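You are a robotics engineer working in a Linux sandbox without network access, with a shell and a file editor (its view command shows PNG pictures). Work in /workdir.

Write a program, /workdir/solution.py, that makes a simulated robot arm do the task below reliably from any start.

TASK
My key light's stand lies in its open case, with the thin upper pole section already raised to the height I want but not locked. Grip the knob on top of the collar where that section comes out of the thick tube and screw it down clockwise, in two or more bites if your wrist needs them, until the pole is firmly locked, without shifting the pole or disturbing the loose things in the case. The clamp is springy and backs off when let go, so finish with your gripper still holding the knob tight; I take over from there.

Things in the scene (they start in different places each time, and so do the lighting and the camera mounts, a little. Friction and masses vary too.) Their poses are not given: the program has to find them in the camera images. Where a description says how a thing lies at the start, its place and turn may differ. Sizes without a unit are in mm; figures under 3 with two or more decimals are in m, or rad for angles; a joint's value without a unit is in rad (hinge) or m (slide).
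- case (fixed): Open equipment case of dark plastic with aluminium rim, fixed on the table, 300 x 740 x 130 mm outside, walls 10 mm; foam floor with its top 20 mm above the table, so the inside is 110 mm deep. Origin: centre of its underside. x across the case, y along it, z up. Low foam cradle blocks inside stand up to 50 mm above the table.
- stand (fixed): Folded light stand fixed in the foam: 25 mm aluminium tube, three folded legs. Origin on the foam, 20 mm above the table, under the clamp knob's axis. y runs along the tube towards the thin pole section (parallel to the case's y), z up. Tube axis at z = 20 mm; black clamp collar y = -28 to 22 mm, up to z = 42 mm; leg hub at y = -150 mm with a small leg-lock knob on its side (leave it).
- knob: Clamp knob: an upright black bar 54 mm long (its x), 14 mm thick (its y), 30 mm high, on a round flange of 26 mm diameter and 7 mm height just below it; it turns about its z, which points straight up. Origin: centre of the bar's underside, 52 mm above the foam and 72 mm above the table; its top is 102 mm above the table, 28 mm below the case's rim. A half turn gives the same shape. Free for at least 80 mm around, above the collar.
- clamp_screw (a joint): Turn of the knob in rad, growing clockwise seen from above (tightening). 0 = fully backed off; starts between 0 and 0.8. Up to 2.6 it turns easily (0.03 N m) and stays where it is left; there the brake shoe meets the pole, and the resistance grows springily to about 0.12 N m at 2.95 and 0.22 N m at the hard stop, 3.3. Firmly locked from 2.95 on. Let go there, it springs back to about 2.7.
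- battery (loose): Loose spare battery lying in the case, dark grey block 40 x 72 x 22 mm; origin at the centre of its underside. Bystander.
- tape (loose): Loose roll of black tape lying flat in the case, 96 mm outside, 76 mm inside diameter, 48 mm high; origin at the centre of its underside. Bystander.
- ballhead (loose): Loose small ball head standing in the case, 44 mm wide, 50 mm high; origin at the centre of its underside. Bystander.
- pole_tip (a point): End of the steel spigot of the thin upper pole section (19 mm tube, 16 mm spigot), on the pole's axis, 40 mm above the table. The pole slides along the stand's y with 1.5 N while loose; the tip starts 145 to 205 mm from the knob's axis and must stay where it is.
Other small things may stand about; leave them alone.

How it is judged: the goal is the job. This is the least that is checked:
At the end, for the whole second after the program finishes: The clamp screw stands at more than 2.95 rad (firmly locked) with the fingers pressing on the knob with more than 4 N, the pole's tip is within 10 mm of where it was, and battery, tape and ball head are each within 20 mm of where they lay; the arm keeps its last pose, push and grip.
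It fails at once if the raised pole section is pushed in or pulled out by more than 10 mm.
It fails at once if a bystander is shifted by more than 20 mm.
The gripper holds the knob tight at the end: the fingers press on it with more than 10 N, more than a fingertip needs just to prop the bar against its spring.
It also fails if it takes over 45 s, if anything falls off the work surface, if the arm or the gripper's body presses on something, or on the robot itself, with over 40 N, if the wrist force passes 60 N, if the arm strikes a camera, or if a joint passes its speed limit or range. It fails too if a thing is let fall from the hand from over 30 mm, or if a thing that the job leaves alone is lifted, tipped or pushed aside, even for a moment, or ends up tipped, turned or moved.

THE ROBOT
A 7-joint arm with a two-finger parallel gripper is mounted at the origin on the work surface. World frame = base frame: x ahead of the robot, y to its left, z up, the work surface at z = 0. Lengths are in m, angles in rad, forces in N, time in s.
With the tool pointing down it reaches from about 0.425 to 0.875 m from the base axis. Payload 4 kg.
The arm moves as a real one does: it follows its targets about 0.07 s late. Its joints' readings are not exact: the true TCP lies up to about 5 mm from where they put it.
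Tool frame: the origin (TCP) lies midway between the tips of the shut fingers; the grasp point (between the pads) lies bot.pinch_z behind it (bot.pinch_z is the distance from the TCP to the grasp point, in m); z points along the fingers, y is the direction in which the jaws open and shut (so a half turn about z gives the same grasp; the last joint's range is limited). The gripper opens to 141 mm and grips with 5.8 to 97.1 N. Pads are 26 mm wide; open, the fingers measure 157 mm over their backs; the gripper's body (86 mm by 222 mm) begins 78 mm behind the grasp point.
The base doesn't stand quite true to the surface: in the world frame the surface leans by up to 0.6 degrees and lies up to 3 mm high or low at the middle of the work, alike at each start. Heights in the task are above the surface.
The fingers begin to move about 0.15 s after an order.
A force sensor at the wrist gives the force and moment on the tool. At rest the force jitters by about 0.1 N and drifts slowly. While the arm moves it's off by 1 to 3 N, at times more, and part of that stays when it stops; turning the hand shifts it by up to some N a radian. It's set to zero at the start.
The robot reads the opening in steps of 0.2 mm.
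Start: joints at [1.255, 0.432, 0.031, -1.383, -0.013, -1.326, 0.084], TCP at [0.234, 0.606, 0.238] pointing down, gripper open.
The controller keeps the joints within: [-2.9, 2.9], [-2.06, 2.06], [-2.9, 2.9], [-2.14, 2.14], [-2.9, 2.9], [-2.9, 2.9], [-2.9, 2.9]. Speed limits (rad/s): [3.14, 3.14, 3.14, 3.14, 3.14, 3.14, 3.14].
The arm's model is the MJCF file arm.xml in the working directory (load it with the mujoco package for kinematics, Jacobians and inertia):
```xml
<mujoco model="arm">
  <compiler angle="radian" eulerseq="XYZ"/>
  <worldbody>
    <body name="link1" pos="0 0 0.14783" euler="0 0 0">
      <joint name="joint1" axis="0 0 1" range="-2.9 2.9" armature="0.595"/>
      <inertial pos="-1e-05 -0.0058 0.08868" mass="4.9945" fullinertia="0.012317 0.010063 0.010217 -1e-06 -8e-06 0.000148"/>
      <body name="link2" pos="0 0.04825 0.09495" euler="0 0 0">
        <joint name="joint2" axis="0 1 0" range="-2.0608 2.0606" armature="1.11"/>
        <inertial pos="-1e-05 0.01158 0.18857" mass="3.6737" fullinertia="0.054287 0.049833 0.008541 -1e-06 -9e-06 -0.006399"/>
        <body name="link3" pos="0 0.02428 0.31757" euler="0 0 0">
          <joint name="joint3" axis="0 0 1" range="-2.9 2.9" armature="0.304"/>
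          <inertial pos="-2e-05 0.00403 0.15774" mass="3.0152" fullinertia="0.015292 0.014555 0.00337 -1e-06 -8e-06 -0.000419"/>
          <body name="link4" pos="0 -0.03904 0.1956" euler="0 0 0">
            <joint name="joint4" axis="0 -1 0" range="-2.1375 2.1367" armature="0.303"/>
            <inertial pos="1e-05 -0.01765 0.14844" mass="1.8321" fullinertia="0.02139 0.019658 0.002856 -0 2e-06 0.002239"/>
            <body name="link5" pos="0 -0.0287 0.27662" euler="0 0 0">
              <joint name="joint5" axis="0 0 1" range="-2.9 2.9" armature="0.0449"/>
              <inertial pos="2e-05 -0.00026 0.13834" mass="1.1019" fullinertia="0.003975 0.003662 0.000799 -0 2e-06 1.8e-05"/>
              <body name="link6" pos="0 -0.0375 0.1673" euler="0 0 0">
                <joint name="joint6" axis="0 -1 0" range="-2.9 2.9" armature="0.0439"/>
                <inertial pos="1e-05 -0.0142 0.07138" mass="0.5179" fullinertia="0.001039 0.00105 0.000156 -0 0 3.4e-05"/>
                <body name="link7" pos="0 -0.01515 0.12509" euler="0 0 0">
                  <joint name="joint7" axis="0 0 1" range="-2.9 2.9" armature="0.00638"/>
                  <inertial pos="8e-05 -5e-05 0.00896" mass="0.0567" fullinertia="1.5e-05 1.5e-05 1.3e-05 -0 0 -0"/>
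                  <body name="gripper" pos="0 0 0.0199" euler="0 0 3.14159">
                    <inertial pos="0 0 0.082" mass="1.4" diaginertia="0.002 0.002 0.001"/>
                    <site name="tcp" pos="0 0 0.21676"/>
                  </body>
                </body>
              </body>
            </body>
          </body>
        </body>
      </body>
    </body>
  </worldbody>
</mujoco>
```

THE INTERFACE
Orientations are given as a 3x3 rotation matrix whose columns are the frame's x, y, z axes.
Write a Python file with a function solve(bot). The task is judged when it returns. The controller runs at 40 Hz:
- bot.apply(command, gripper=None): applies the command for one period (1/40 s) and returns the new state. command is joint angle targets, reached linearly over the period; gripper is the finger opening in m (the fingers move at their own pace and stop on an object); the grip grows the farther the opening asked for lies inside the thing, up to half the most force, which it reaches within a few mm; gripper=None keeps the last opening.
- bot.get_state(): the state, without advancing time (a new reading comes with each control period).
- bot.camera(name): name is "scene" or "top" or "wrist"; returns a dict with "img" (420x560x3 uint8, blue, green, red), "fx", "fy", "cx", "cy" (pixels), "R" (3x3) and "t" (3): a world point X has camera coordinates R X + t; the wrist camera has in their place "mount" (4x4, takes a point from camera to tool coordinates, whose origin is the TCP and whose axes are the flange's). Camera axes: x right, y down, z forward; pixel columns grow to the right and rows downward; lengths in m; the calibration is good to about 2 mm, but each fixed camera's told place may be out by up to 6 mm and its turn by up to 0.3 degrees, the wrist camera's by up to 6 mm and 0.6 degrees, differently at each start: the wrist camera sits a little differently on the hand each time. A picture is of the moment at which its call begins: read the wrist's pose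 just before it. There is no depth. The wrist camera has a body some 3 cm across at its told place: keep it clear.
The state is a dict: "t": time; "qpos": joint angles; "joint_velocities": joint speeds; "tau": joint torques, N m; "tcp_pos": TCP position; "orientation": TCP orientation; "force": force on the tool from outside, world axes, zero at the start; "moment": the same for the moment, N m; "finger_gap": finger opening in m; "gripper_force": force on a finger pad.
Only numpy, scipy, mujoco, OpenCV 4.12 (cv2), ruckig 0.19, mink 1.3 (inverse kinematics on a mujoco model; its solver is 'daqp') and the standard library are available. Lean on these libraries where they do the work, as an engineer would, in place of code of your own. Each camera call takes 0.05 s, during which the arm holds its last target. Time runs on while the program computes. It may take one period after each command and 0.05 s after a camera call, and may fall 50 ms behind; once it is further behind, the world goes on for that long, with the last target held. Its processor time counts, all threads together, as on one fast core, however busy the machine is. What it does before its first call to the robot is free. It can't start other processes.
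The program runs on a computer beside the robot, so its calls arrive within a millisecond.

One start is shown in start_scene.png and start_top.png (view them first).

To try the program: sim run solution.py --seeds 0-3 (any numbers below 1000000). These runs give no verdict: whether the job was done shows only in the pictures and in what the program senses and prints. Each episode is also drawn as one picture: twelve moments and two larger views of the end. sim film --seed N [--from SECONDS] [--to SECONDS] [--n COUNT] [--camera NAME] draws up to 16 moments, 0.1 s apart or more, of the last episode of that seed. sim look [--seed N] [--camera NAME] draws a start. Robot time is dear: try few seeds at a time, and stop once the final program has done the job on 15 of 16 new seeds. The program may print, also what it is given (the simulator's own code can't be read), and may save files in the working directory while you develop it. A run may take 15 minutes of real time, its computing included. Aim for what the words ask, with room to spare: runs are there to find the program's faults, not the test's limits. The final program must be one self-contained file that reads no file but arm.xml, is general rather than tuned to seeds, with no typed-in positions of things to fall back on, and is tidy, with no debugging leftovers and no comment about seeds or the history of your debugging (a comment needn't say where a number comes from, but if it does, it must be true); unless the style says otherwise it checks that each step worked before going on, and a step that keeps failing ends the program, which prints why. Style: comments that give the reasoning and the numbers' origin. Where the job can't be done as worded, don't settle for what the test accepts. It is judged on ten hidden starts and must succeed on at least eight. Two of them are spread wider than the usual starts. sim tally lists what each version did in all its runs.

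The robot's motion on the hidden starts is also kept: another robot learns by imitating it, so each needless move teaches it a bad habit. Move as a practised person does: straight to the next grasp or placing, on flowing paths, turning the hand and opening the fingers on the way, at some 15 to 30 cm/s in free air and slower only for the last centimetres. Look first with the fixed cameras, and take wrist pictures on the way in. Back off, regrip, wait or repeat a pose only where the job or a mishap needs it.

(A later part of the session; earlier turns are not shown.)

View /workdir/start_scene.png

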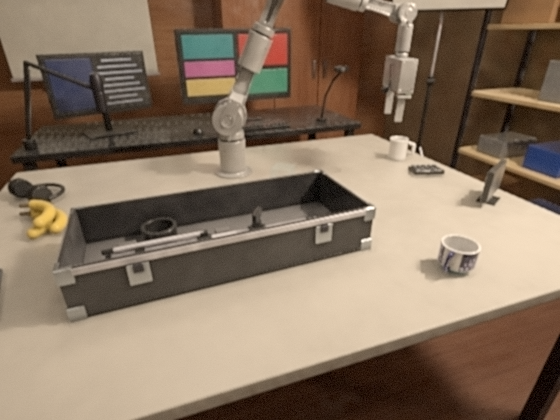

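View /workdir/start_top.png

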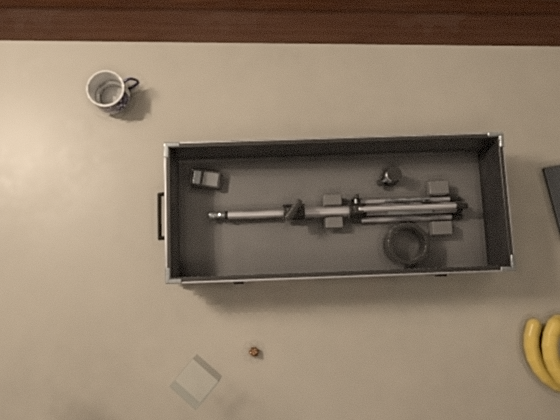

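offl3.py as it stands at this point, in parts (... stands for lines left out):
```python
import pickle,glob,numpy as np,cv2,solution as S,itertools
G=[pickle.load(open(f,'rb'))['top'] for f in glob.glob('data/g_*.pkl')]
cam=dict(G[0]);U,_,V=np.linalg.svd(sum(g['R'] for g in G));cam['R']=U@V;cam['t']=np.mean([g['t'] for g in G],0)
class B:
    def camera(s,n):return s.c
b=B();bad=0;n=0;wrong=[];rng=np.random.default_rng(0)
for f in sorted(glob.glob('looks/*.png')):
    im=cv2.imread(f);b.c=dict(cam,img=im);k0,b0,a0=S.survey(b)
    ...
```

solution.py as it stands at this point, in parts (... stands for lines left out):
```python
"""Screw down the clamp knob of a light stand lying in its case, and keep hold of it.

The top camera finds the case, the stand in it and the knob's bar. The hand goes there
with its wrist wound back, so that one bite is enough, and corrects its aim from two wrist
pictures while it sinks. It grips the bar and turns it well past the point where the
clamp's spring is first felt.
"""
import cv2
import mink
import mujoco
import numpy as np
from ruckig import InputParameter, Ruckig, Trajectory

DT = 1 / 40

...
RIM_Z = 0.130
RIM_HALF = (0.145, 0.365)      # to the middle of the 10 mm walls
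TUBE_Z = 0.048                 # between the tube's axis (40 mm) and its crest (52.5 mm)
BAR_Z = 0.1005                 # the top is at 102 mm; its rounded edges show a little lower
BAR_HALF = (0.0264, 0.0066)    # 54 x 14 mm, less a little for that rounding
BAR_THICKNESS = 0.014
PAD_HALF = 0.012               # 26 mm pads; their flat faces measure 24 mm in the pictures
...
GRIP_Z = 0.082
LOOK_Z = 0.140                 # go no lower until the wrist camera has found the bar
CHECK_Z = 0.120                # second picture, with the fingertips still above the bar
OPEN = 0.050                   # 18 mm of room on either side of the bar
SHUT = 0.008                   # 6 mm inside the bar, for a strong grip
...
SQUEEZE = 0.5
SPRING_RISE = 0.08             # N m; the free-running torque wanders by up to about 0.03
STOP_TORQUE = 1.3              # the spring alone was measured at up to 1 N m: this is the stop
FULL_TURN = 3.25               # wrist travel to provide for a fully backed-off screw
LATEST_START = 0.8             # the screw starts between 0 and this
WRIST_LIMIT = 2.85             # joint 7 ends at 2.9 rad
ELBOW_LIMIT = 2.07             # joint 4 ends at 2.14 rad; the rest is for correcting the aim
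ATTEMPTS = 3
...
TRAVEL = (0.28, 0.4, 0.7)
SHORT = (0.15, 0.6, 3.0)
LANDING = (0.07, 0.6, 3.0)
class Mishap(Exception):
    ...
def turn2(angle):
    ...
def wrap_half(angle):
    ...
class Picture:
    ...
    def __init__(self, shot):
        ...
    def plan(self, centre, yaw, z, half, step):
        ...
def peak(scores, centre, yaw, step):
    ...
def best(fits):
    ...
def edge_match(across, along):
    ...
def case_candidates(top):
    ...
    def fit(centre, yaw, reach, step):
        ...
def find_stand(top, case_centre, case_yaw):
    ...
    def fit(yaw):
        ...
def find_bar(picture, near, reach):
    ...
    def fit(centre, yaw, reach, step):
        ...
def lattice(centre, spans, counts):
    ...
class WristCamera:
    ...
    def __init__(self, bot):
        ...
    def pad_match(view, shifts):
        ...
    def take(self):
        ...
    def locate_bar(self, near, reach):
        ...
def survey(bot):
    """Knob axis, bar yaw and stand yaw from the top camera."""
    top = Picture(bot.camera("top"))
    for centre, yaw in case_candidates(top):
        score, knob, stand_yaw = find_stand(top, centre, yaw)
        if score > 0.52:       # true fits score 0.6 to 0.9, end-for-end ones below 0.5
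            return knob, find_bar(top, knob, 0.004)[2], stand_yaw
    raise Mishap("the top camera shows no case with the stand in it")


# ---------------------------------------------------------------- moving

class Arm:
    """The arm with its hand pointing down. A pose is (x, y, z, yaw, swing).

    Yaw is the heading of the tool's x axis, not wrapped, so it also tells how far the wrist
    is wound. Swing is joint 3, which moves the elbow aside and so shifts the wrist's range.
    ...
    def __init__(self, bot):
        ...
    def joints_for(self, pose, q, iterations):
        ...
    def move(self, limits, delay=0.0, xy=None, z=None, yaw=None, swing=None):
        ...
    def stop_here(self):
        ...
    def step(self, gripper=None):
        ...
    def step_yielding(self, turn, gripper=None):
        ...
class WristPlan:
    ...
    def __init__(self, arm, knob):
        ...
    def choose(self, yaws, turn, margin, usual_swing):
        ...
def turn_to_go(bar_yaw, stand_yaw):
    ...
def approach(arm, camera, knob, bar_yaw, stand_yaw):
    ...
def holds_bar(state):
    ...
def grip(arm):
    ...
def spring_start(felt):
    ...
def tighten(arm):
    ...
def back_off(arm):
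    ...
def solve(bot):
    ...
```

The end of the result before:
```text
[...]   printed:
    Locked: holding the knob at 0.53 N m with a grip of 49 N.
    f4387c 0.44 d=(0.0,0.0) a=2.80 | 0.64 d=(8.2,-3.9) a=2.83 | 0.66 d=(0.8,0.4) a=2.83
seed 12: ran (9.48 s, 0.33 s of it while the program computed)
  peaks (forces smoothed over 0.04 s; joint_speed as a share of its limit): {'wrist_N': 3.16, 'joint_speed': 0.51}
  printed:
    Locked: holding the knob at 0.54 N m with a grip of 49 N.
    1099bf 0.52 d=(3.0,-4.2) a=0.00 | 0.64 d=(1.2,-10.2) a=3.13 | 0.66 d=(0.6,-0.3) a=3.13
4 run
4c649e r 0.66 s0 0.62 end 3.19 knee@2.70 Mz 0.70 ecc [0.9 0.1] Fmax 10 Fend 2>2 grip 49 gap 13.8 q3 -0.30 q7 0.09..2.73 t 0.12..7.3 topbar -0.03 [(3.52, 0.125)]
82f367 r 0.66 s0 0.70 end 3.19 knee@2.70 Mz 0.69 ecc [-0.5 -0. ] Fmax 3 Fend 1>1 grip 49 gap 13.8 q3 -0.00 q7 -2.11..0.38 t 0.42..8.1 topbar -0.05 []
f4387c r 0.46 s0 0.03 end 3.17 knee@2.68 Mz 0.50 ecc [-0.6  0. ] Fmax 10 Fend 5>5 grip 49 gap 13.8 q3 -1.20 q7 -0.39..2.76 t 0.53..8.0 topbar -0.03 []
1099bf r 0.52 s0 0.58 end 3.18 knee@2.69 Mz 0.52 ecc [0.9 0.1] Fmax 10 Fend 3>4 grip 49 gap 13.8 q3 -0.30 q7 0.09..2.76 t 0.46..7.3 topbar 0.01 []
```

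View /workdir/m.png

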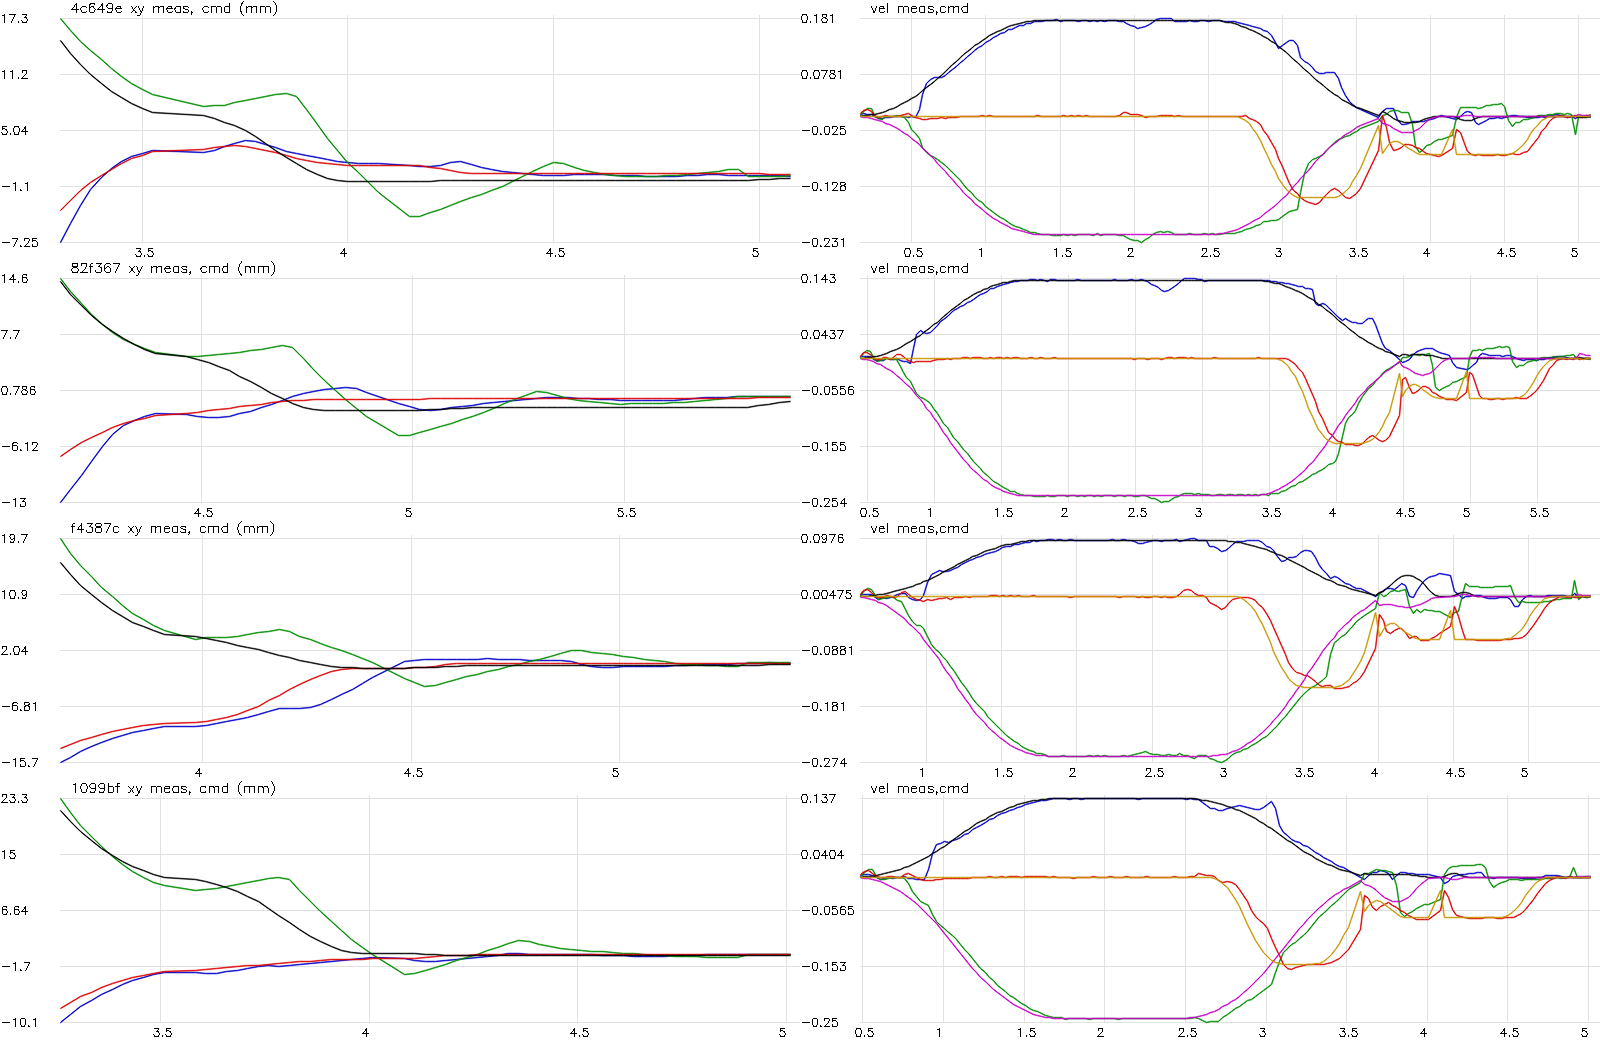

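```bash
cd /workdir; python - <<'E'
s=open('solution.py').read()
a=s.index("    for centre, yaw in case_candidates(top):");b=s.index("# ---------------------------------------------------------------- moving")
s=s[:a]+'''    # True fits of the stand score 0.64 to 0.96 and wrong ones up to about 0.55, so a
    # middling fit has to stand comparison with the next candidates for the case.
    fits = []
    for centre, yaw in islice(case_candidates(top), 5):
        fits.append(find_stand(top, centre, yaw))
        if fits[-1][0] > 0.68:
            break
    score, knob, stand_yaw = best(fits)
    if score < 0.5:
        raise Mishap("the top camera shows no case with the stand in it")
    return knob, find_bar(top, knob, 0.004)[2], stand_yaw


'''+s[b:]
s=s.replace('"""\nimport cv2','"""\nfrom itertools import islice\n\nimport cv2')
open('solution.py','w').write(s)
E
python offl3.py | tail -3; python - <<'E'
import pickle,glob,numpy as np,cv2,solution as S,itertools
G=[pickle.load(open(f,'rb'))['top'] for f in glob.glob('data/g_*.pkl')]
cam=dict(G[0]);U,_,V=np.linalg.svd(sum(g['R'] for g in G));cam['R']=U@V;cam['t']=np.mean([g['t'] for g in G],0)
top=S.Picture(dict(cam,img=cv2.imread('looks/143.png')[:-110]));print([round(S.find_stand(top,*c)[0],2) for c in itertools.islice(S.case_candidates(top),5)])
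E
cat solution.py
```

```text
0 360 [0.86926043 0.88503939 0.88607866 0.88976234 0.89701414 0.90217483
 0.91603172 0.94448757]
[0.52, 0.81, 0.31, 0.32, 0.38]
"""Screw down the clamp knob of a light stand lying in its case, and keep hold of it.

The top camera finds the case, the stand in it and the knob's bar. The hand goes there
with its wrist wound back, so that one bite is enough, and corrects its aim from two wrist
pictures while it sinks. It grips the bar and turns it well past the point where the
clamp's spring is first felt.
"""
from itertools import islice

import cv2
import mink
import mujoco
import numpy as np
from ruckig import InputParameter, Ruckig, Trajectory

DT = 1 / 40

# Heights above the table and sizes, from the task's description.
RIM_Z = 0.130
RIM_HALF = (0.145, 0.365)      # to the middle of the 10 mm walls
TUBE_Z = 0.048                 # between the tube's axis (40 mm) and its crest (52.5 mm)
BAR_Z = 0.1005                 # the top is at 102 mm; its rounded edges show a little lower
BAR_HALF = (0.0264, 0.0066)    # 54 x 14 mm, less a little for that rounding
BAR_THICKNESS = 0.014
PAD_HALF = 0.012               # 26 mm pads; their flat faces measure 24 mm in the pictures

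# The bar spans 72 to 102 mm. Fingertips at 82 mm cover 20 mm of it and clear the flange by
# 10 mm, more than the errors of arm (5 mm) and table (3 mm) together. The gripper's body
# then stays 40 mm above the case's rim.
GRIP_Z = 0.082
LOOK_Z = 0.140                 # go no lower until the wrist camera has found the bar
CHECK_Z = 0.120                # second picture, with the fingertips still above the bar
OPEN = 0.050                   # 18 mm of room on either side of the bar
SHUT = 0.008                   # 6 mm inside the bar, for a strong grip

# The shoe meets the pole at 2.6 rad, the lock is firm from 2.95 and the hard stop is at 3.3.
# Half a radian past the felt start of the spring lies between the last two. The turn goes by
# that angle, since the spring measures some four times as stiff as its quoted torques say.
SQUEEZE = 0.5
SPRING_RISE = 0.08             # N m; the free-running torque wanders by up to about 0.03
STOP_TORQUE = 1.3              # the spring alone was measured at up to 1 N m: this is the stop
FULL_TURN = 3.25               # wrist travel to provide for a fully backed-off screw
LATEST_START = 0.8             # the screw starts between 0 and this
WRIST_LIMIT = 2.85             # joint 7 ends at 2.9 rad
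ELBOW_LIMIT = 2.07             # joint 4 ends at 2.14 rad; the rest is for correcting the aim
ATTEMPTS = 3

# Limits of speed, acceleration and jerk (m, s). The long move brakes gently, because hard
# braking leaves the hand rocking by some 4 mm in the joints' play.
TRAVEL = (0.28, 0.4, 0.7)
SHORT = (0.15, 0.6, 3.0)
LANDING = (0.07, 0.6, 3.0)


class Mishap(Exception):
    """A step did not work; the text says why."""


def turn2(angle):
    c, s = np.cos(angle), np.sin(angle)
    return np.array([[c, -s], [s, c]])


def wrap_half(angle):
    """The smallest equal angle for a shape that repeats every half turn."""
    return (angle + np.pi / 2) % np.pi - np.pi / 2


# ---------------------------------------------------------------- seeing

class Picture:
    """A camera picture as log brightness, so that edges count alike in light and shade."""

    def __init__(self, shot):
        gray = cv2.cvtColor(shot["img"], cv2.COLOR_BGR2GRAY).astype(np.float32)
        self.log = np.log(gray + 8)
        self.K = np.array([[shot["fx"], 0, shot["cx"]], [0, shot["fy"], shot["cy"]], [0, 0, 1]])
        self.R, self.t = shot.get("R"), shot.get("t")

    def plan(self, centre, yaw, z, half, step):
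        """The plane at height z seen from above, reaching `half` cells from `centre`.

        Rows run along the x axis, and columns along the y axis, of a frame turned by yaw.
        """
        ex, ey = np.vstack([turn2(yaw), [0, 0]]).T * step
        corner = np.array([*centre, z]) - half[0] * ex - half[1] * ey
        H = self.K @ np.column_stack([self.R @ ey, self.R @ ex, self.R @ corner + self.t])
        return cv2.warpPerspective(self.log, H, (2 * half[1] + 1, 2 * half[0] + 1),
                                   flags=cv2.INTER_LINEAR | cv2.WARP_INVERSE_MAP,
                                   borderMode=cv2.BORDER_REPLICATE)


def peak(scores, centre, yaw, step):
    """(score, position, yaw) of the best cell in a map of scores laid around `centre`."""
    cell = np.unravel_index(scores.argmax(), scores.shape)
    offset = (np.array(cell) - np.array(scores.shape) // 2) * step
    return float(scores[cell]), centre + turn2(yaw) @ offset, yaw


def best(fits):
    return max(fits, key=lambda fit: fit[0])


def edge_match(across, along):
    """Near 1 on a clear edge of the expected direction, light or dark; near -1 on a crossing one.

    Gradients are per pixel. The 0.04 keeps noise low; the division keeps glints from winning.
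    """
    return (np.abs(across) - np.abs(along)) / (np.sqrt(across ** 2 + along ** 2) + 0.04)


def case_candidates(top):
    """Likely (centre, yaw) of the case, best first, each at a clearly different turn.

    The rim is sought as a rectangle that is brighter than what lies 12 mm further in.
    """
    def fit(centre, yaw, reach, step):
        hx, hy = (round(h / step) for h in RIM_HALF)
        n, inset = round(reach / step), round(0.012 / step)
        view = top.plan(centre, yaw, RIM_Z, (hx + n, hy + n), step)
        total = 0
        for v, h, length in ((view, hx, hy), (view.T, hy, hx)):
            rise = cv2.blur(np.clip(v[inset:] - v[:-inset], -0.5, 0.5), (2 * length + 1, 1))
            # Saturating each side keeps one strong line, like the table's edge, from winning.
            rise = np.tanh(rise[:, length:-length] / 0.25)
            total = (total + (rise[2 * h - inset:] - rise[:2 * n + 1]) / 4).T
        return peak(total, centre, yaw, step)

    eye, sight = -top.R.T @ top.t, top.R[2]
    middle = (eye + sight * (RIM_Z - eye[2]) / sight[2])[:2]
    coarse = [fit(middle, a, 0.4, 0.007) for a in np.radians(np.arange(-90, 90, 2.5))]
    while coarse:
        _, centre, yaw = best(coarse)
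        yield best(fit(centre, yaw + a, 0.02, 0.002) for a in np.radians(np.arange(-3, 3.1, 0.5)))[1:]
        coarse = [other for other in coarse if abs(wrap_half(other[2] - yaw)) > 0.12]


def find_stand(top, case_centre, case_yaw):
    """(score, knob axis, yaw) of the stand: a bright tube broken by black collar and leg hub."""
    step = 0.002
    x, y = np.meshgrid(np.arange(-16, 17) * step, np.arange(-165, 61) * step, indexing="ij")
    x = np.abs(x)
    pattern = np.zeros(x.shape, np.float32)
    pattern[(x < 0.0095) & (y > 0.022)] = 1                    # thin pole
    pattern[(x < 0.0125) & (y < -0.028) & (y > -0.15)] = 0.6   # thick tube, often shaded
    pattern[(x < 0.006) & (y < -0.15)] = 1                     # uppermost leg
    pattern[(x < 0.018) & (y > -0.028) & (y < 0.022)] = -1     # collar
    pattern[(x < 0.020) & (np.abs(y + 0.15) < 0.012)] = -1     # leg hub
    pattern = cv2.GaussianBlur(pattern, (0, 0), 1)
    # End for end, hub and collar look much alike. What tells them apart is that the side
    # legs stripe the picture beyond the hub, while the pole has plain foam beside it.
    stripes = ((x > 0.016) & (y < -0.18)).astype(np.float32)
    plain = ((x > 0.016) & (y > 0.03)).astype(np.float32)
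    ends = stripes / stripes.sum() - plain / plain.sum()

    def fit(yaw):
        centre = case_centre + turn2(yaw) @ [0, -y.mean()]
        view = top.plan(case_centre, yaw, TUBE_Z, (60, 180), step)[:, :-1]
        rough = np.abs(cv2.Sobel(view, cv2.CV_32F, 0, 1, scale=1 / 8))
        return peak(cv2.matchTemplate(view, pattern, cv2.TM_CCOEFF_NORMED)
                    + 2 * cv2.matchTemplate(rough, ends, cv2.TM_CCORR), centre, yaw, step)

    yaw = best(fit(a) for a in (case_yaw, case_yaw + np.pi))[2]
    return best(fit(yaw + a) for a in np.radians(np.arange(-3, 4)))


def find_bar(picture, near, reach):
    """(score, centre, yaw) of the bar's top face, at any turn and within `reach` of `near`."""
    pixel = (picture.R[2] @ [*near, BAR_Z] + picture.t[2]) / picture.K[0, 0]

    def fit(centre, yaw, reach, step):
        hx, hy = (round(h / step) for h in BAR_HALF)
        n = round(reach / step)
        view = picture.plan(centre, yaw, BAR_Z, (hx + n + 1, hy + n + 1), step)
        gy, gx = (cv2.Sobel(view, cv2.CV_32F, *axis, scale=pixel / step / 8)[1:-1, 1:-1]
                  for axis in ((1, 0), (0, 1)))
        match = edge_match(gy, gx)
        # The outline is sampled short of its rounded corners.
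        sides = cv2.blur(match, (1, 2 * round(0.9 * hx) + 1))[hx:-hx]
        ends = cv2.blur(-match, (2 * round(0.7 * hy) + 1, 1))[:, hy:-hy]
        return peak((sides[:, 2 * hy:] + sides[:, :-2 * hy]) / 3
                    + (ends[2 * hx:] + ends[:-2 * hx]) / 6, centre, yaw, step)

    _, centre, yaw = best(fit(near, a, reach, 0.0006) for a in np.radians(np.arange(0, 180, 3)))
    return best(fit(centre, yaw + a, 0.0015, 0.0003) for a in np.radians(np.arange(-3, 3.1, 0.75)))


def lattice(centre, spans, counts):
    axes = [np.linspace(-span, span, count) for span, count in zip(spans, counts)]
    return centre + np.stack(np.meshgrid(*axes), -1).reshape(-1, 3)


class WristCamera:
    """The wrist camera, its mount corrected by where the finger pads appear in its pictures.

    The told mount may be 6 mm and 0.6 degrees out. The knob is looked at close to the pads,
    so a shift that puts the pads right also takes out nearly all of the turn's effect there.
    """

    def __init__(self, bot):
        self.bot = bot
        self.views = []
        self.shifts = lattice(np.zeros(3), (0.009, 0.009, 0.006), (19, 19, 5))
        self.votes = np.zeros(len(self.shifts))

    @staticmethod
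    def pad_match(view, shifts):
        """How well the pads' inner faces fit the picture's edges, for each shift of the camera."""
        K, mount, gap, gradient = view
        w = PAD_HALF
        outline = np.array([[[w - 0.002, 0, 0], [0.002 - w, 0, 0]],      # tip
                            [[w, 0, -0.003], [w, 0, -0.050]],            # near edge
                            [[-w, 0, -0.003], [-w, 0, -0.030]]])         # far edge, while in sight
        edges = np.vstack([outline + [0, side * gap / 2, 0] for side in (-1, 1)])
        rays = (edges - mount[:3, 3] - shifts[:, None, None]) @ (mount[:3, :3] @ K.T)
        tips = (rays[..., :2] / rays[..., 2:]).astype(np.float32)
        run = tips[:, :, 1:] - tips[:, :, :1]
        points = tips[:, :, :1] + run * np.linspace(0, 1, 12, dtype=np.float32)[:, None]
        g = cv2.remap(gradient, points.reshape(len(shifts), -1, 2), None, cv2.INTER_LINEAR)
        gx, gy = np.moveaxis(g.reshape(points.shape), -1, 0)
        ux, uy = np.moveaxis(run / np.linalg.norm(run, axis=-1, keepdims=True), -1, 0)
        return edge_match(gx * uy - gy * ux, gx * ux + gy * uy).mean(axis=(1, 2))

    def take(self):
        """A picture with its pose in the world. Each one also improves the mount."""
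        state = self.bot.get_state()
        shot = self.bot.camera("wrist")
        picture, mount = Picture(shot), np.asarray(shot["mount"])
        picture.log = cv2.GaussianBlur(picture.log, (0, 0), 0.7)     # its pictures are grainy
        gradient = np.dstack([cv2.Sobel(picture.log, cv2.CV_32F, *axis, scale=1 / 8)
                              for axis in ((1, 0), (0, 1))])
        self.views.append((picture.K, mount, state["finger_gap"], gradient))
        self.votes += self.pad_match(self.views[-1], self.shifts)
        fine = lattice(self.shifts[self.votes.argmax()], (0.001, 0.001, 0.002), (7, 7, 5))
        shift = fine[sum(self.pad_match(view, fine) for view in self.views).argmax()]
        picture.R = (state["orientation"] @ mount[:3, :3]).T
        picture.t = -picture.R @ (state["tcp_pos"] + state["orientation"] @ (mount[:3, 3] + shift))
        return picture

    def locate_bar(self, near, reach):
        score, centre, yaw = find_bar(self.take(), near, reach)
        if score < 0.35:       # true fits score 0.5 to 0.7, wrong ones about 0.3
            raise Mishap("the wrist camera does not show the knob")
        return centre, yaw


def survey(bot):
    """Knob axis, bar yaw and stand yaw from the top camera."""
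    top = Picture(bot.camera("top"))
    # True fits of the stand score 0.64 to 0.96 and wrong ones up to about 0.55, so a
    # middling fit has to stand comparison with the next candidates for the case.
    fits = []
    for centre, yaw in islice(case_candidates(top), 5):
        fits.append(find_stand(top, centre, yaw))
        if fits[-1][0] > 0.68:
            break
    score, knob, stand_yaw = best(fits)
    if score < 0.5:
        raise Mishap("the top camera shows no case with the stand in it")
    return knob, find_bar(top, knob, 0.004)[2], stand_yaw


# ---------------------------------------------------------------- moving

class Arm:
    """The arm with its hand pointing down. A pose is (x, y, z, yaw, swing).

    Yaw is the heading of the tool's x axis, not wrapped, so it also tells how far the wrist
    is wound. Swing is joint 3, which moves the elbow aside and so shifts the wrist's range.
    Moves are rest-to-rest profiles that add up: begun with overlap, they round the corners.
    """

    def __init__(self, bot):
        model = mujoco.MjModel.from_xml_path("arm.xml")
        self.configuration = mink.Configuration(model)
        self.hand_task = mink.FrameTask("tcp", "site", position_cost=1.0, orientation_cost=1.0)
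        self.swing_task = mink.PostureTask(model, cost=np.eye(7)[2])
        self.limits = model.jnt_range[:, 1] - 0.02
        self.bot = bot
        self.state = bot.get_state()
        self.q = np.array(self.state["qpos"])
        heading = self.state["orientation"][:, 0]
        self.pose = np.array([*self.state["tcp_pos"], np.arctan2(heading[1], heading[0]), self.q[2]])
        self.goal = self.pose.copy()       # the pose once all moves have run out
        self.moves = []
        self.clock = 0.0

    def joints_for(self, pose, q, iterations):
        c, s = np.cos(pose[3]), np.sin(pose[3])
        down = mink.SO3.from_matrix(np.array([[c, s, 0], [s, -c, 0], [0, 0, -1]]))
        self.hand_task.set_target(mink.SE3.from_rotation_and_translation(down, np.array(pose[:3])))
        self.swing_task.set_target(np.eye(7)[2] * pose[4])
        self.configuration.update(q)
        for _ in range(iterations):
            change = mink.solve_ik(self.configuration, [self.hand_task, self.swing_task], 1.0,
                                   "daqp", damping=1e-6, limits=[])
            self.configuration.integrate_inplace(change, 1.0)
        return self.configuration.q

    def move(self, limits, delay=0.0, xy=None, z=None, yaw=None, swing=None):
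        """Add a straight move of the named coordinates; returns the time at which it ends."""
        goal = self.goal.copy()
        for index, value in ((slice(0, 2), xy), (2, z), (3, yaw), (4, swing)):
            if value is not None:
                goal[index] = value
        change, self.goal = goal - self.goal, goal
        # Turns count as lengths: at 0.28 m/s the hand turns 1.9 rad/s, the elbow 0.8 rad/s.
        length = max(np.linalg.norm(change[:3]), 0.15 * abs(change[3]), 0.35 * abs(change[4]), 1e-6)
        job, profile = InputParameter(1), Trajectory(1)
        job.target_position = [length]
        job.max_velocity, job.max_acceleration, job.max_jerk = ([limit] for limit in limits)
        Ruckig(1).calculate(job, profile)
        start = self.clock + max(delay, 0.0)
        self.moves.append((start, profile, change / length, length))
        return start + profile.duration

    def stop_here(self):
        """Drop all moves; the next one starts from where the hand now is."""
        self.pose[:3] = self.state["tcp_pos"]
        self.moves, self.goal = [], self.pose.copy()

    def step(self, gripper=None):
        """Run one control period."""
        self.clock += DT
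        self.moves = [m for m in self.moves if self.clock < m[0] + m[1].duration]
        self.pose = self.goal.copy()
        for start, profile, direction, length in self.moves:
            self.pose -= direction * (length - profile.at_time(max(self.clock - start, 0.0))[0][0])
        self.q = np.clip(self.joints_for(self.pose, self.q, 2), -self.limits, self.limits)
        self.state = self.bot.apply(self.q, gripper)

    def step_yielding(self, turn, gripper=None):
        """Run one period in which the wrist turns clockwise and the other joints give way.

        The hand never sits exactly on the knob's axis, and the servos push ever harder against
        a lasting error. So joints 1 to 6 take where they are as their target, within 0.15 s.
        """
        self.clock += DT
        self.q[:6] += (self.state["qpos"][:6] - self.q[:6]) * DT / 0.15
        self.q[6] += turn
        self.pose[3] = self.goal[3] = self.goal[3] - turn
        self.state = self.bot.apply(self.q.copy(), gripper)


class WristPlan:
    """Picks a grip from which the wrist can make the whole turn in one bite.

    The turn (up to 3.25 rad) and the choice between the two grips on the bar (3.14 rad) need
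    more than joint 7's 5.7 rad. Swinging the elbow aside supplies what is missing.
    """

    def __init__(self, arm, knob):
        self.bearing = np.arctan2(knob[1], knob[0])
        # Any elbow-up posture facing the knob will do as a first guess.
        upright = arm.joints_for([*knob, GRIP_Z, self.bearing, 0],
                                 np.array([self.bearing, 0.5, 0, -1.6, 0, -1.0, 0]), 8)
        table = {}
        for side in (-1, 1):
            q = upright
            for swing in side * np.linspace(0, 1.2, 13):
                q = arm.joints_for([*knob, GRIP_Z, self.bearing, swing], q, 2)
                if -ELBOW_LIMIT < q[3] < -0.3:     # neither folded to its limit nor straight
                    table[swing] = q[6]
        if not table:
            raise Mishap("the knob is out of reach")
        self.swings, self.wrists = np.array(list(table.items())).T

    def choose(self, yaws, turn, margin, usual_swing):
        """The (yaw, swing) with room for `turn` ahead and `margin` behind, nearest the usual swing."""
        options = []
        for yaw in yaws:
            first = self.wrists + self.bearing - yaw       # joint 7 grows clockwise from above
            too_far_back = np.maximum(margin - WRIST_LIMIT - first, 0)
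            short = np.maximum(first + turn - WRIST_LIMIT, 0)
            # Running short only costs a second bite; too far back, the grip can't be reached.
            cost = 100 * too_far_back + 20 * short + np.abs(self.swings - usual_swing)
            options.append((cost.min(), yaw, self.swings[cost.argmin()]))
        return min(options)[1:]


def turn_to_go(bar_yaw, stand_yaw):
    """Wrist travel to provide for. Backed off, the bar lies square to the tube (as the pictures
    of the starts show), so its slant is the turn already made. The felt spring ends the turn.
    """
    slant = wrap_half(stand_yaw - bar_yaw)
    return FULL_TURN - (slant if 0 < slant < LATEST_START + 0.1 else 0)


# ---------------------------------------------------------------- the job

def approach(arm, camera, knob, bar_yaw, stand_yaw):
    """Bring the open fingers down around the bar."""
    plan = WristPlan(arm, knob)
    nearest = plan.bearing + wrap_half(bar_yaw - plan.bearing)
    # The top camera's reading of the bar's turn may be 0.2 rad out.
    yaw, swing = plan.choose([nearest, nearest + np.pi], turn_to_go(bar_yaw, stand_yaw),
                             margin=0.2, usual_swing=0.0)
    # Sinking begins over the last 0.13 m of the way, so the fingers pass well above the rim.
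    arrival = arm.move(TRAVEL, xy=knob, yaw=yaw, swing=swing)
    low = arm.move(SHORT, delay=arrival - arm.clock - 1.1, z=LOOK_Z)
    # A picture holds the arm for 0.05 s, which is hardly felt once it has slowed down.
    while arm.clock < max(arrival - 0.3, low - 0.25):
        arm.step(OPEN)

    # The errors of top camera and arm were seen to add up to 20 mm.
    knob, bar_yaw = camera.locate_bar(knob, 0.030)
    yaw, swing = plan.choose([yaw + wrap_half(bar_yaw - yaw)], turn_to_go(bar_yaw, stand_yaw),
                             margin=0.0, usual_swing=swing)
    aimed = arm.move(SHORT, xy=knob, yaw=yaw, swing=swing)
    # The fingertips take 0.7 s to get down to the bar; a longer correction goes first.
    landed = arm.move(LANDING, delay=aimed - arm.clock - 0.7, z=GRIP_Z)
    while arm.pose[2] > CHECK_Z:
        arm.step()

    knob, bar_yaw = camera.locate_bar(knob, 0.006)
    error = wrap_half(bar_yaw - yaw)
    if abs(error) > 0.25:
        raise Mishap("the two wrist pictures disagree about the knob's turn")
    arm.move(SHORT, xy=knob, yaw=yaw + error)
    free = arm.state["force"]
    while arm.moves:
        # The fingers start 0.15 s late and take 0.3 s to shut, so they get their order early.
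        arm.step(SHUT if arm.clock > landed - 0.3 else OPEN)
        # In free air the force reads a few N while moving.
        if np.linalg.norm(arm.state["force"] - free) > 18:
            raise Mishap("the fingers met something on the way down")


def holds_bar(state):
    return abs(state["finger_gap"] - BAR_THICKNESS) < 0.004 and state["gripper_force"] > 20


def grip(arm):
    deadline = arm.clock + 1.0
    while not holds_bar(arm.state):
        if arm.clock > deadline:
            raise Mishap("the fingers did not close on the bar")
        arm.step(SHUT)


def spring_start(felt):
    """The wrist angle at which the torque began to climb, or None while the screw runs free.

    Fits a level stretch and then a ramp to the (angle, torque) pairs of the last radian.
    """
    angle, torque = np.array(felt).T
    # The first 0.05 rad hold the jolt of gripping and the onset of friction.
    keep = angle > max(angle[0] + 0.05, angle[-1] - 1.0)
    angle, torque = angle[keep], torque[keep]
    if len(angle) < 5 or angle[-1] - angle[0] < 0.1:
        return None
    knees = np.arange(angle[0], angle[-1] - 0.05, 0.01)
    ramps = np.maximum(angle - knees[:, None], 0)
    ramps -= ramps.mean(axis=1, keepdims=True)
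    agreement, size = ramps @ torque, np.linalg.norm(ramps, axis=1)
    k = np.argmax(agreement / size)
    rise = agreement[k] / size[k] ** 2 * (angle[-1] - knees[k])
    return knees[k] if rise > SPRING_RISE else None


def tighten(arm):
    """Turn clockwise until the lock is firm, and check that it stays so with the hand at rest."""
    felt, speed, rested, at_stop = [], 0.0, 0.0, False
    while rested < 0.3:
        # The knob resists a clockwise turn with a moment about the world's +z.
        angle, torque = arm.state["qpos"][6], arm.state["moment"][2]
        felt.append((angle, torque))
        if not holds_bar(arm.state):
            raise Mishap("the bar slipped from the fingers")
        if np.linalg.norm(arm.state["force"]) > 40:        # well before the 60 N allowed
            raise Mishap("the knob pushes the hand aside too hard")
        knee = spring_start(felt)
        at_stop = at_stop or (knee is not None and torque > STOP_TORQUE)
        end = WRIST_LIMIT if knee is None else min(knee + SQUEEZE, WRIST_LIMIT)
        # Ease into the end: the last 0.3 rad are taken ever more slowly.
        to_go = end - arm.q[6]
        wanted = 0.0 if at_stop or to_go < 0.01 else min(1.6, 0.15 + 5 * to_go)
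        speed += np.clip(wanted - speed, -10 * DT, 5 * DT)
        rested = rested + DT if wanted == 0 else 0.0
        arm.step_yielding(speed * DT)
    # 0.42 rad past the knee is still 0.07 rad inside the firm lock.
    if not at_stop and (knee is None or angle - knee < 0.42):
        raise Mishap("the wrist's turn ended before the clamp was tight")
    return torque


def back_off(arm):
    """Open, and rise until the wrist camera has a clear view of the knob again."""
    for _ in range(round(0.3 / DT)):       # the fingers start 0.15 s late
        arm.step_yielding(0.0, OPEN)
    arm.stop_here()
    arm.move(SHORT, z=LOOK_Z + 0.03)
    while arm.moves:
        arm.step()


def solve(bot):
    cv2.setNumThreads(1)
    arm, camera = Arm(bot), WristCamera(bot)
    try:
        knob, bar_yaw, stand_yaw = survey(bot)
    except Mishap as mishap:
        print(f"Giving up: {mishap}.")
        return
    camera.take()              # with the fingers still wide apart, the mount's depth shows best
    for tries_left in reversed(range(ATTEMPTS)):
        try:
            approach(arm, camera, knob, bar_yaw, stand_yaw)
            grip(arm)
            torque = tighten(arm)
            print(f"Locked: holding the knob at {torque:.2f} N m"
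                  f" with a grip of {arm.state['gripper_force']:.0f} N.")
            return
        except Mishap as mishap:
            print(f"{'Trying again' if tries_left else 'Giving up'}: {mishap}.")
            if tries_left:
                back_off(arm)
                knob, bar_yaw = arm.pose[:2], arm.pose[3]
```

```bash
cd /workdir; python - <<'E'
s=open('solution.py').read()
s=s.replace("STOP_TORQUE = 1.3 ","SPRING_SLOPE = 0.18            # N m/rad; too steep for drift, below even the quoted spring's 0.26\nSTOP_TORQUE = 1.3 ")
s=s.replace('''    rise = agreement[k] / size[k] ** 2 * (angle[-1] - knees[k])
    return knees[k] if rise > SPRING_RISE else None''','''    slope = agreement[k] / size[k] ** 2
    rise = slope * (angle[-1] - knees[k])
    return knees[k] if slope > SPRING_SLOPE and rise > SPRING_RISE else None''')
s=s.replace("So joints 1 to 6 take where they are as their target, within 0.15 s.","So the targets of joints 1 to 6 follow their readings, 0.15 s behind.")
s=s.replace("up to about 0.55, so a","up to about 0.52, so a").replace("if score < 0.5:","if score < 0.55:")
s=s.replace("# true fits score 0.5 to 0.7, wrong","# true fits score about 0.6, wrong")
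open('solution.py','w').write(s)
E
python offl3.py | tail -2; sim run solution.py --seeds 2000-2007 | tee f1.txt
```

```text
0 360 [0.86926043 0.88503939 0.88607866 0.88976234 0.89701414 0.90217483
 0.91603172 0.94448757]
seed 2000: ran (8.85 s)
  peaks (forces smoothed over 0.04 s; joint_speed as a share of its limit): {'wrist_N': 4.91, 'joint_speed': 0.51}
  printed:
    Locked: holding the knob at 0.66 N m with a grip of 49 N.
seed 2001: ran (8.07 s)
  peaks (forces smoothed over 0.04 s; joint_speed as a share of its limit): {'wrist_N': 1.71, 'joint_speed': 0.53}
  printed:
    Locked: holding the knob at 0.56 N m with a grip of 49 N.
seed 2002: ran (8.5 s, 0.1 s of it while the program computed)
  peaks (forces smoothed over 0.04 s; joint_speed as a share of its limit): {'wrist_N': 8.08, 'joint_speed': 0.51}
  printed:
    Locked: holding the knob at 0.64 N m with a grip of 49 N.
seed 2003: ran (9.02 s)
  peaks (forces smoothed over 0.04 s; joint_speed as a share of its limit): {'wrist_N': 1.99, 'joint_speed': 0.51}
  printed:
    Locked: holding the knob at 0.69 N m with a grip of 48 N.
seed 2004: ran (8.9 s)
  peaks (forces smoothed over 0.04 s; joint_speed as a share of its limit): {'wrist_N': 1.81, 'joint_speed': 0.51}
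  printed:
    Locked: holding the knob at 0.74 N m with a grip of 49 N.
seed 2005: ran (8.95 s)
  peaks (forces smoothed over 0.04 s; joint_speed as a share of its limit): {'wrist_N': 1.8, 'joint_speed': 0.51}
  printed:
    Locked: holding the knob at 0.67 N m with a grip of 49 N.
seed 2006: ran (8.9 s)
  peaks (forces smoothed over 0.04 s; joint_speed as a share of its limit): {'wrist_N': 2.98, 'joint_speed': 0.51}
  printed:
    Locked: holding the knob at 0.61 N m with a grip of 49 N.
seed 2007: ran (9.15 s)
  peaks (forces smoothed over 0.04 s; joint_speed as a share of its limit): {'wrist_N': 3.04, 'joint_speed': 0.51}
  printed:
    Locked: holding the knob at 0.72 N m with a grip of 49 N.
seed 2000 drawn, picture: /workdir/pics/film_43_2000.png
seed 2001 drawn, picture: /workdir/pics/film_43_2001.png
seed 2002 drawn, picture: /workdir/pics/film_43_2002.png
seed 2003 drawn, picture: /workdir/pics/film_43_2003.png
seed 2004 drawn, picture: /workdir/pics/film_43_2004.png
seed 2005 drawn, picture: /workdir/pics/film_43_2005.png
seed 2006 drawn, picture: /workdir/pics/film_43_2006.png
seed 2007 drawn, picture: /workdir/pics/film_43_2007.png
8 run
```

```bash
cd /workdir; sim run solution.py --seeds 2008-2015 | tee f2.txt | grep -v drawn; python - <<'E'
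import cv2,numpy as np,re
fs=re.findall(r'picture: (\S+)',open('f1.txt').read()+open('f2.txt').read())
W=[];T=[]
for f in fs:
    im=cv2.imread(f);w=im[675:1125,:600];t=im[675:1125,600:]
    g=cv2.cvtColor(w,cv2.COLOR_BGR2GRAY)[200:300,100:520]
    L=cv2.createLineSegmentDetector().detect(g)[0][:,0];d=L[:,2:]-L[:,:2];n=np.hypot(*d.T);a=np.arctan(d[:,1]/(d[:,0]+1e-9));k=(n>50)&(abs(a)<.5)
    s=np.pi-np.median(a[k]);print(f[-8:-4],'screw ~%.2f'%s,k.sum())
    w=w[110:340,20:580].copy();cv2.putText(w,f[-8:-4]+' %.2f'%s,(5,18),0,.6,(0,0,255),2);W.append(cv2.resize(w,None,fx=.8,fy=.8,interpolation=cv2.INTER_AREA));T.append(cv2.resize(t,(448,336),interpolation=cv2.INTER_AREA))
cv2.imwrite('m.png',np.vstack([np.hstack(W[i:i+4]) for i in range(0,16,4)]));cv2.imwrite('m2.png',np.vstack([np.hstack(T[i:i+4]) for i in range(0,16,4)]))
E
sim tally
```

View /workdir/m.png

View /workdir/m2.png

```text
seed 2008: ran (8.69 s, 0.07 s of it while the program computed)
  peaks (forces smoothed over 0.04 s; joint_speed as a share of its limit): {'wrist_N': 2.19, 'joint_speed': 0.51}
  printed:
    Locked: holding the knob at 0.68 N m with a grip of 49 N.
seed 2009: ran (8.6 s)
  peaks (forces smoothed over 0.04 s; joint_speed as a share of its limit): {'wrist_N': 2.75, 'joint_speed': 0.51}
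  printed:
    Locked: holding the knob at 0.70 N m with a grip of 49 N.
seed 2010: ran (8.8 s, 0.05 s of it while the program computed)
  peaks (forces smoothed over 0.04 s; joint_speed as a share of its limit): {'wrist_N': 7.26, 'joint_speed': 0.51}
  printed:
    Locked: holding the knob at 0.72 N m with a grip of 49 N.
seed 2011: ran (8.62 s, 0.05 s of it while the program computed)
  peaks (forces smoothed over 0.04 s; joint_speed as a share of its limit): {'wrist_N': 2.47, 'joint_speed': 0.51}
  printed:
    Locked: holding the knob at 0.53 N m with a grip of 48 N.
seed 2012: ran (9.1 s)
  peaks (forces smoothed over 0.04 s; joint_speed as a share of its limit): {'wrist_N': 2.76, 'joint_speed': 0.51}
  printed:
    Locked: holding the knob at 0.77 N m with a grip of 49 N.
seed 2013: ran (8.8 s)
  peaks (forces smoothed over 0.04 s; joint_speed as a share of its limit): {'wrist_N': 3.95, 'joint_speed': 0.51}
  printed:
    Locked: holding the knob at 0.61 N m with a grip of 49 N.
seed 2014: ran (8.72 s)
  peaks (forces smoothed over 0.04 s; joint_speed as a share of its limit): {'wrist_N': 1.9, 'joint_speed': 0.51}
  printed:
    Locked: holding the knob at 0.64 N m with a grip of 49 N.
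seed 2015: ran (8.95 s)
  peaks (forces smoothed over 0.04 s; joint_speed as a share of its limit): {'wrist_N': 1.77, 'joint_speed': 0.51}
  printed:
    Locked: holding the knob at 0.57 N m with a grip of 48 N.
8 run
2000 screw ~3.18 9
2001 screw ~3.13 12
2002 screw ~3.14 12
2003 screw ~3.17 12
2004 screw ~3.16 12
2005 screw ~3.15 13
2006 screw ~3.16 10
2007 screw ~3.17 12
2008 screw ~3.15 11
2009 screw ~3.15 10
2010 screw ~3.18 10
2011 screw ~3.15 18
2012 screw ~3.19 8
2013 screw ~3.16 16
2014 screw ~3.15 15
2015 screw ~3.16 10
version 1, grab.py: 2 runs, on seeds 0-1; peak wrist force 0 N, highest fall 0 mm, largest shift of a thing to be left alone 0 mm
version 2, grab.py: 12 runs, on seeds 2-13; peak wrist force 0 N, highest fall 0 mm, largest shift of a thing to be left alone 0 mm
version 3, dev1.py: 3 runs, on seeds 0-2; peak wrist force 6 N, highest fall 0 mm, largest shift of a thing to be left alone 0 mm
version 4, dev.py: 2 runs, on seeds 0-1; peak wrist force 20 N, highest fall 0 mm, largest shift of a thing to be left alone 0 mm
version 5, dev.py: 2 runs, on seeds 1-2; peak wrist force 49 N, highest fall 0 mm, largest shift of a thing to be left alone 0 mm
version 6, dev.py: 3 runs, on seeds 1-3; peak wrist force 8 N, highest fall 0 mm, largest shift of a thing to be left alone 0 mm
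version 7, dev.py: 6 runs, on seeds 4-9; peak wrist force 5 N, highest fall 0 mm, largest shift of a thing to be left alone 0 mm
version 8, dev2.py: 1 runs, on seeds 2; peak wrist force 6 N, highest fall 0 mm, largest shift of a thing to be left alone 0 mm
version 9, dev.py: 4 runs, on seeds 9-12; peak wrist force 5 N, highest fall 0 mm, largest shift of a thing to be left alone 0 mm
version 10, solution.py as it stands: 16 runs, on seeds 2000-2015; peak wrist force 8 N, highest fall 0 mm, largest shift of a thing to be left alone 0 mm
```

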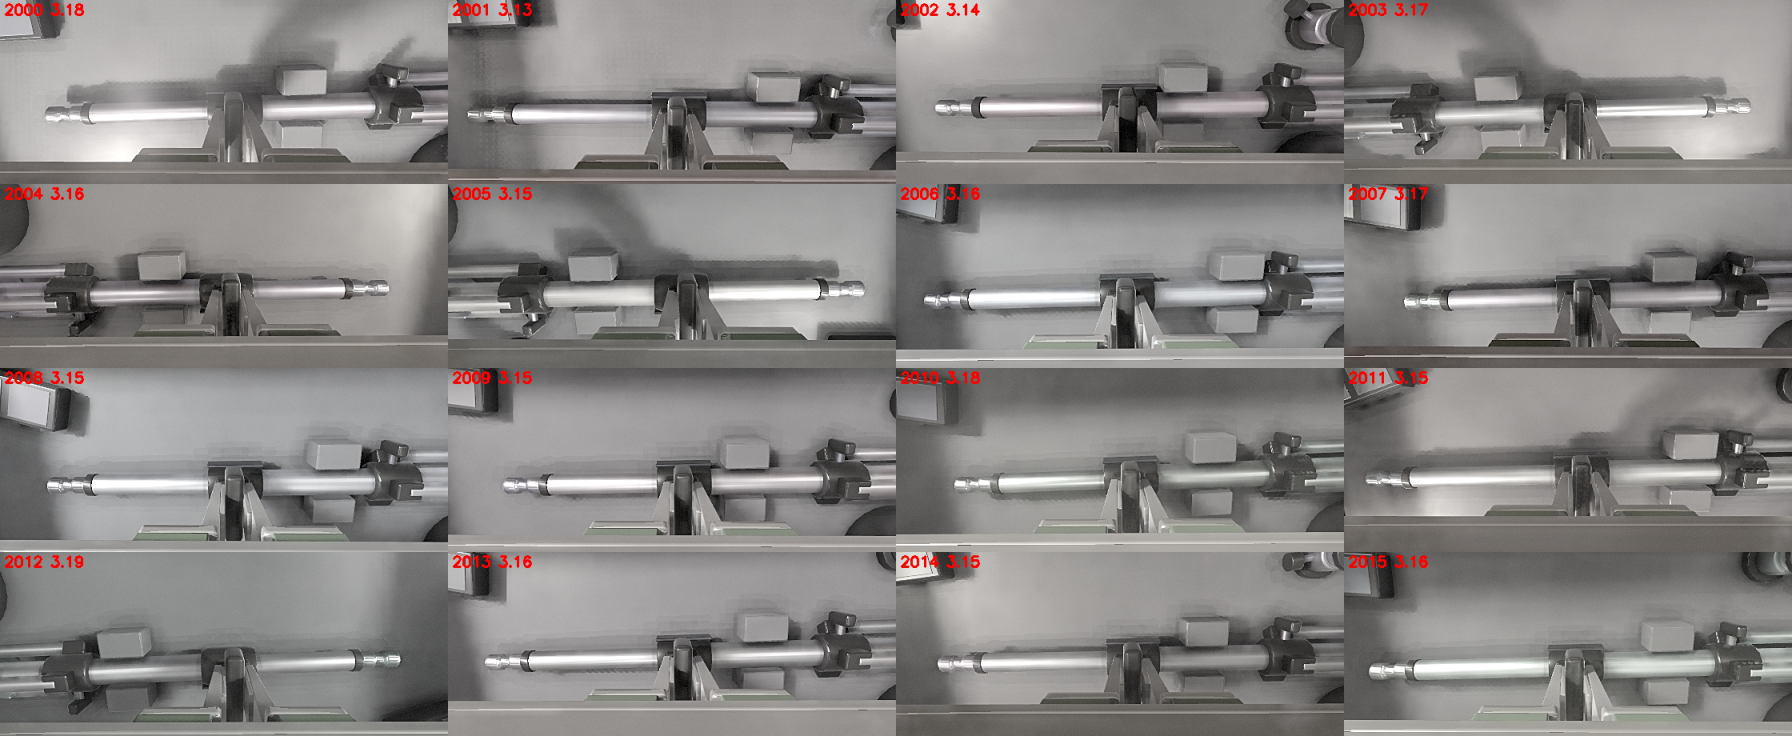

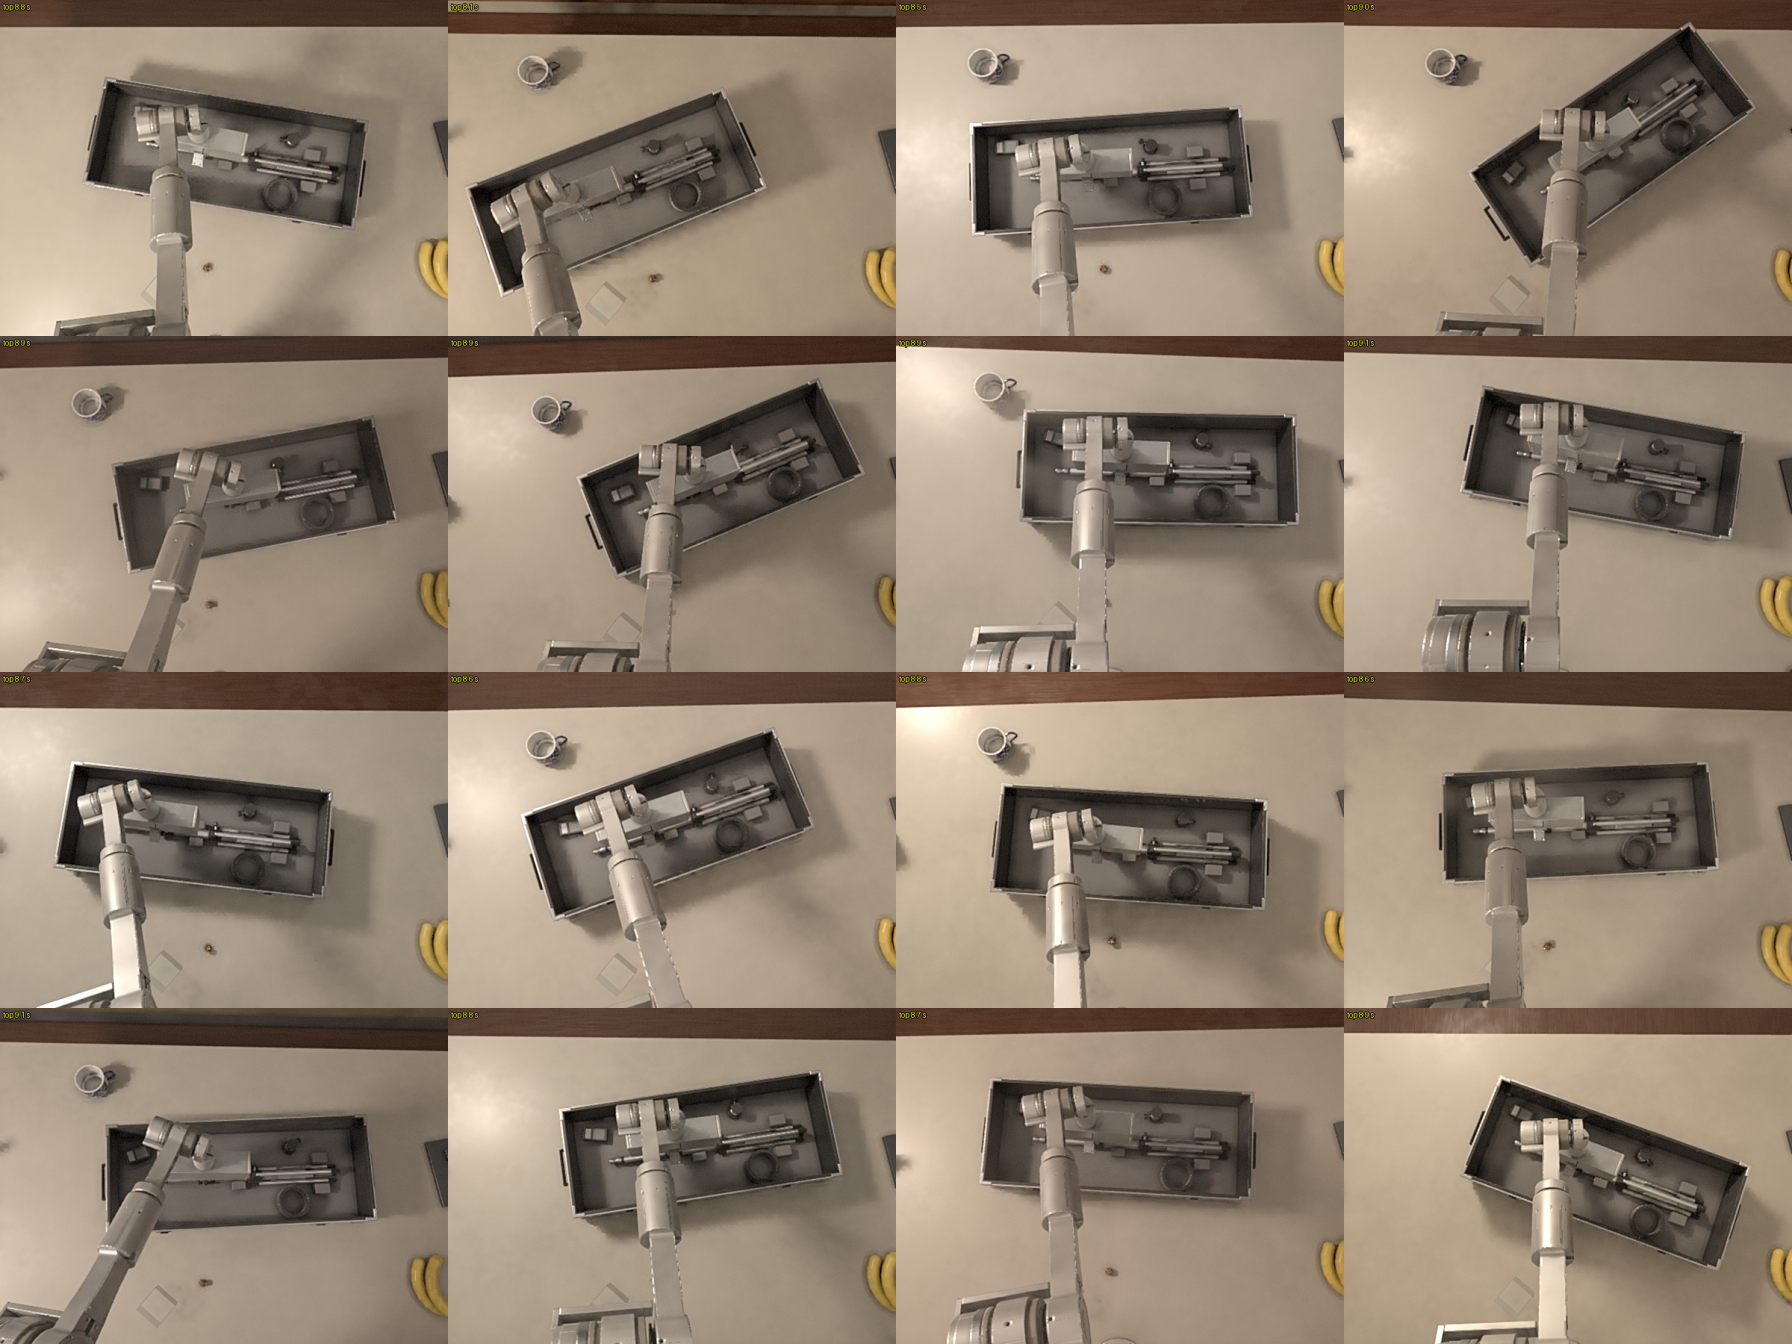

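```bash
cd /workdir; mkdir -p scratch; for f in *; do case $f in solution.py|arm.xml|start_*|pics|scratch) ;; *) mv $f scratch/;; esac; done; ls; sim tally | tail -1
```

```text
arm.xml
pics
scratch
solution.py
start_scene.png
start_top.png
version 10, solution.py as it stands: 16 runs, on seeds 2000-2015; peak wrist force 8 N, highest fall 0 mm, largest shift of a thing to be left alone 0 mm
```

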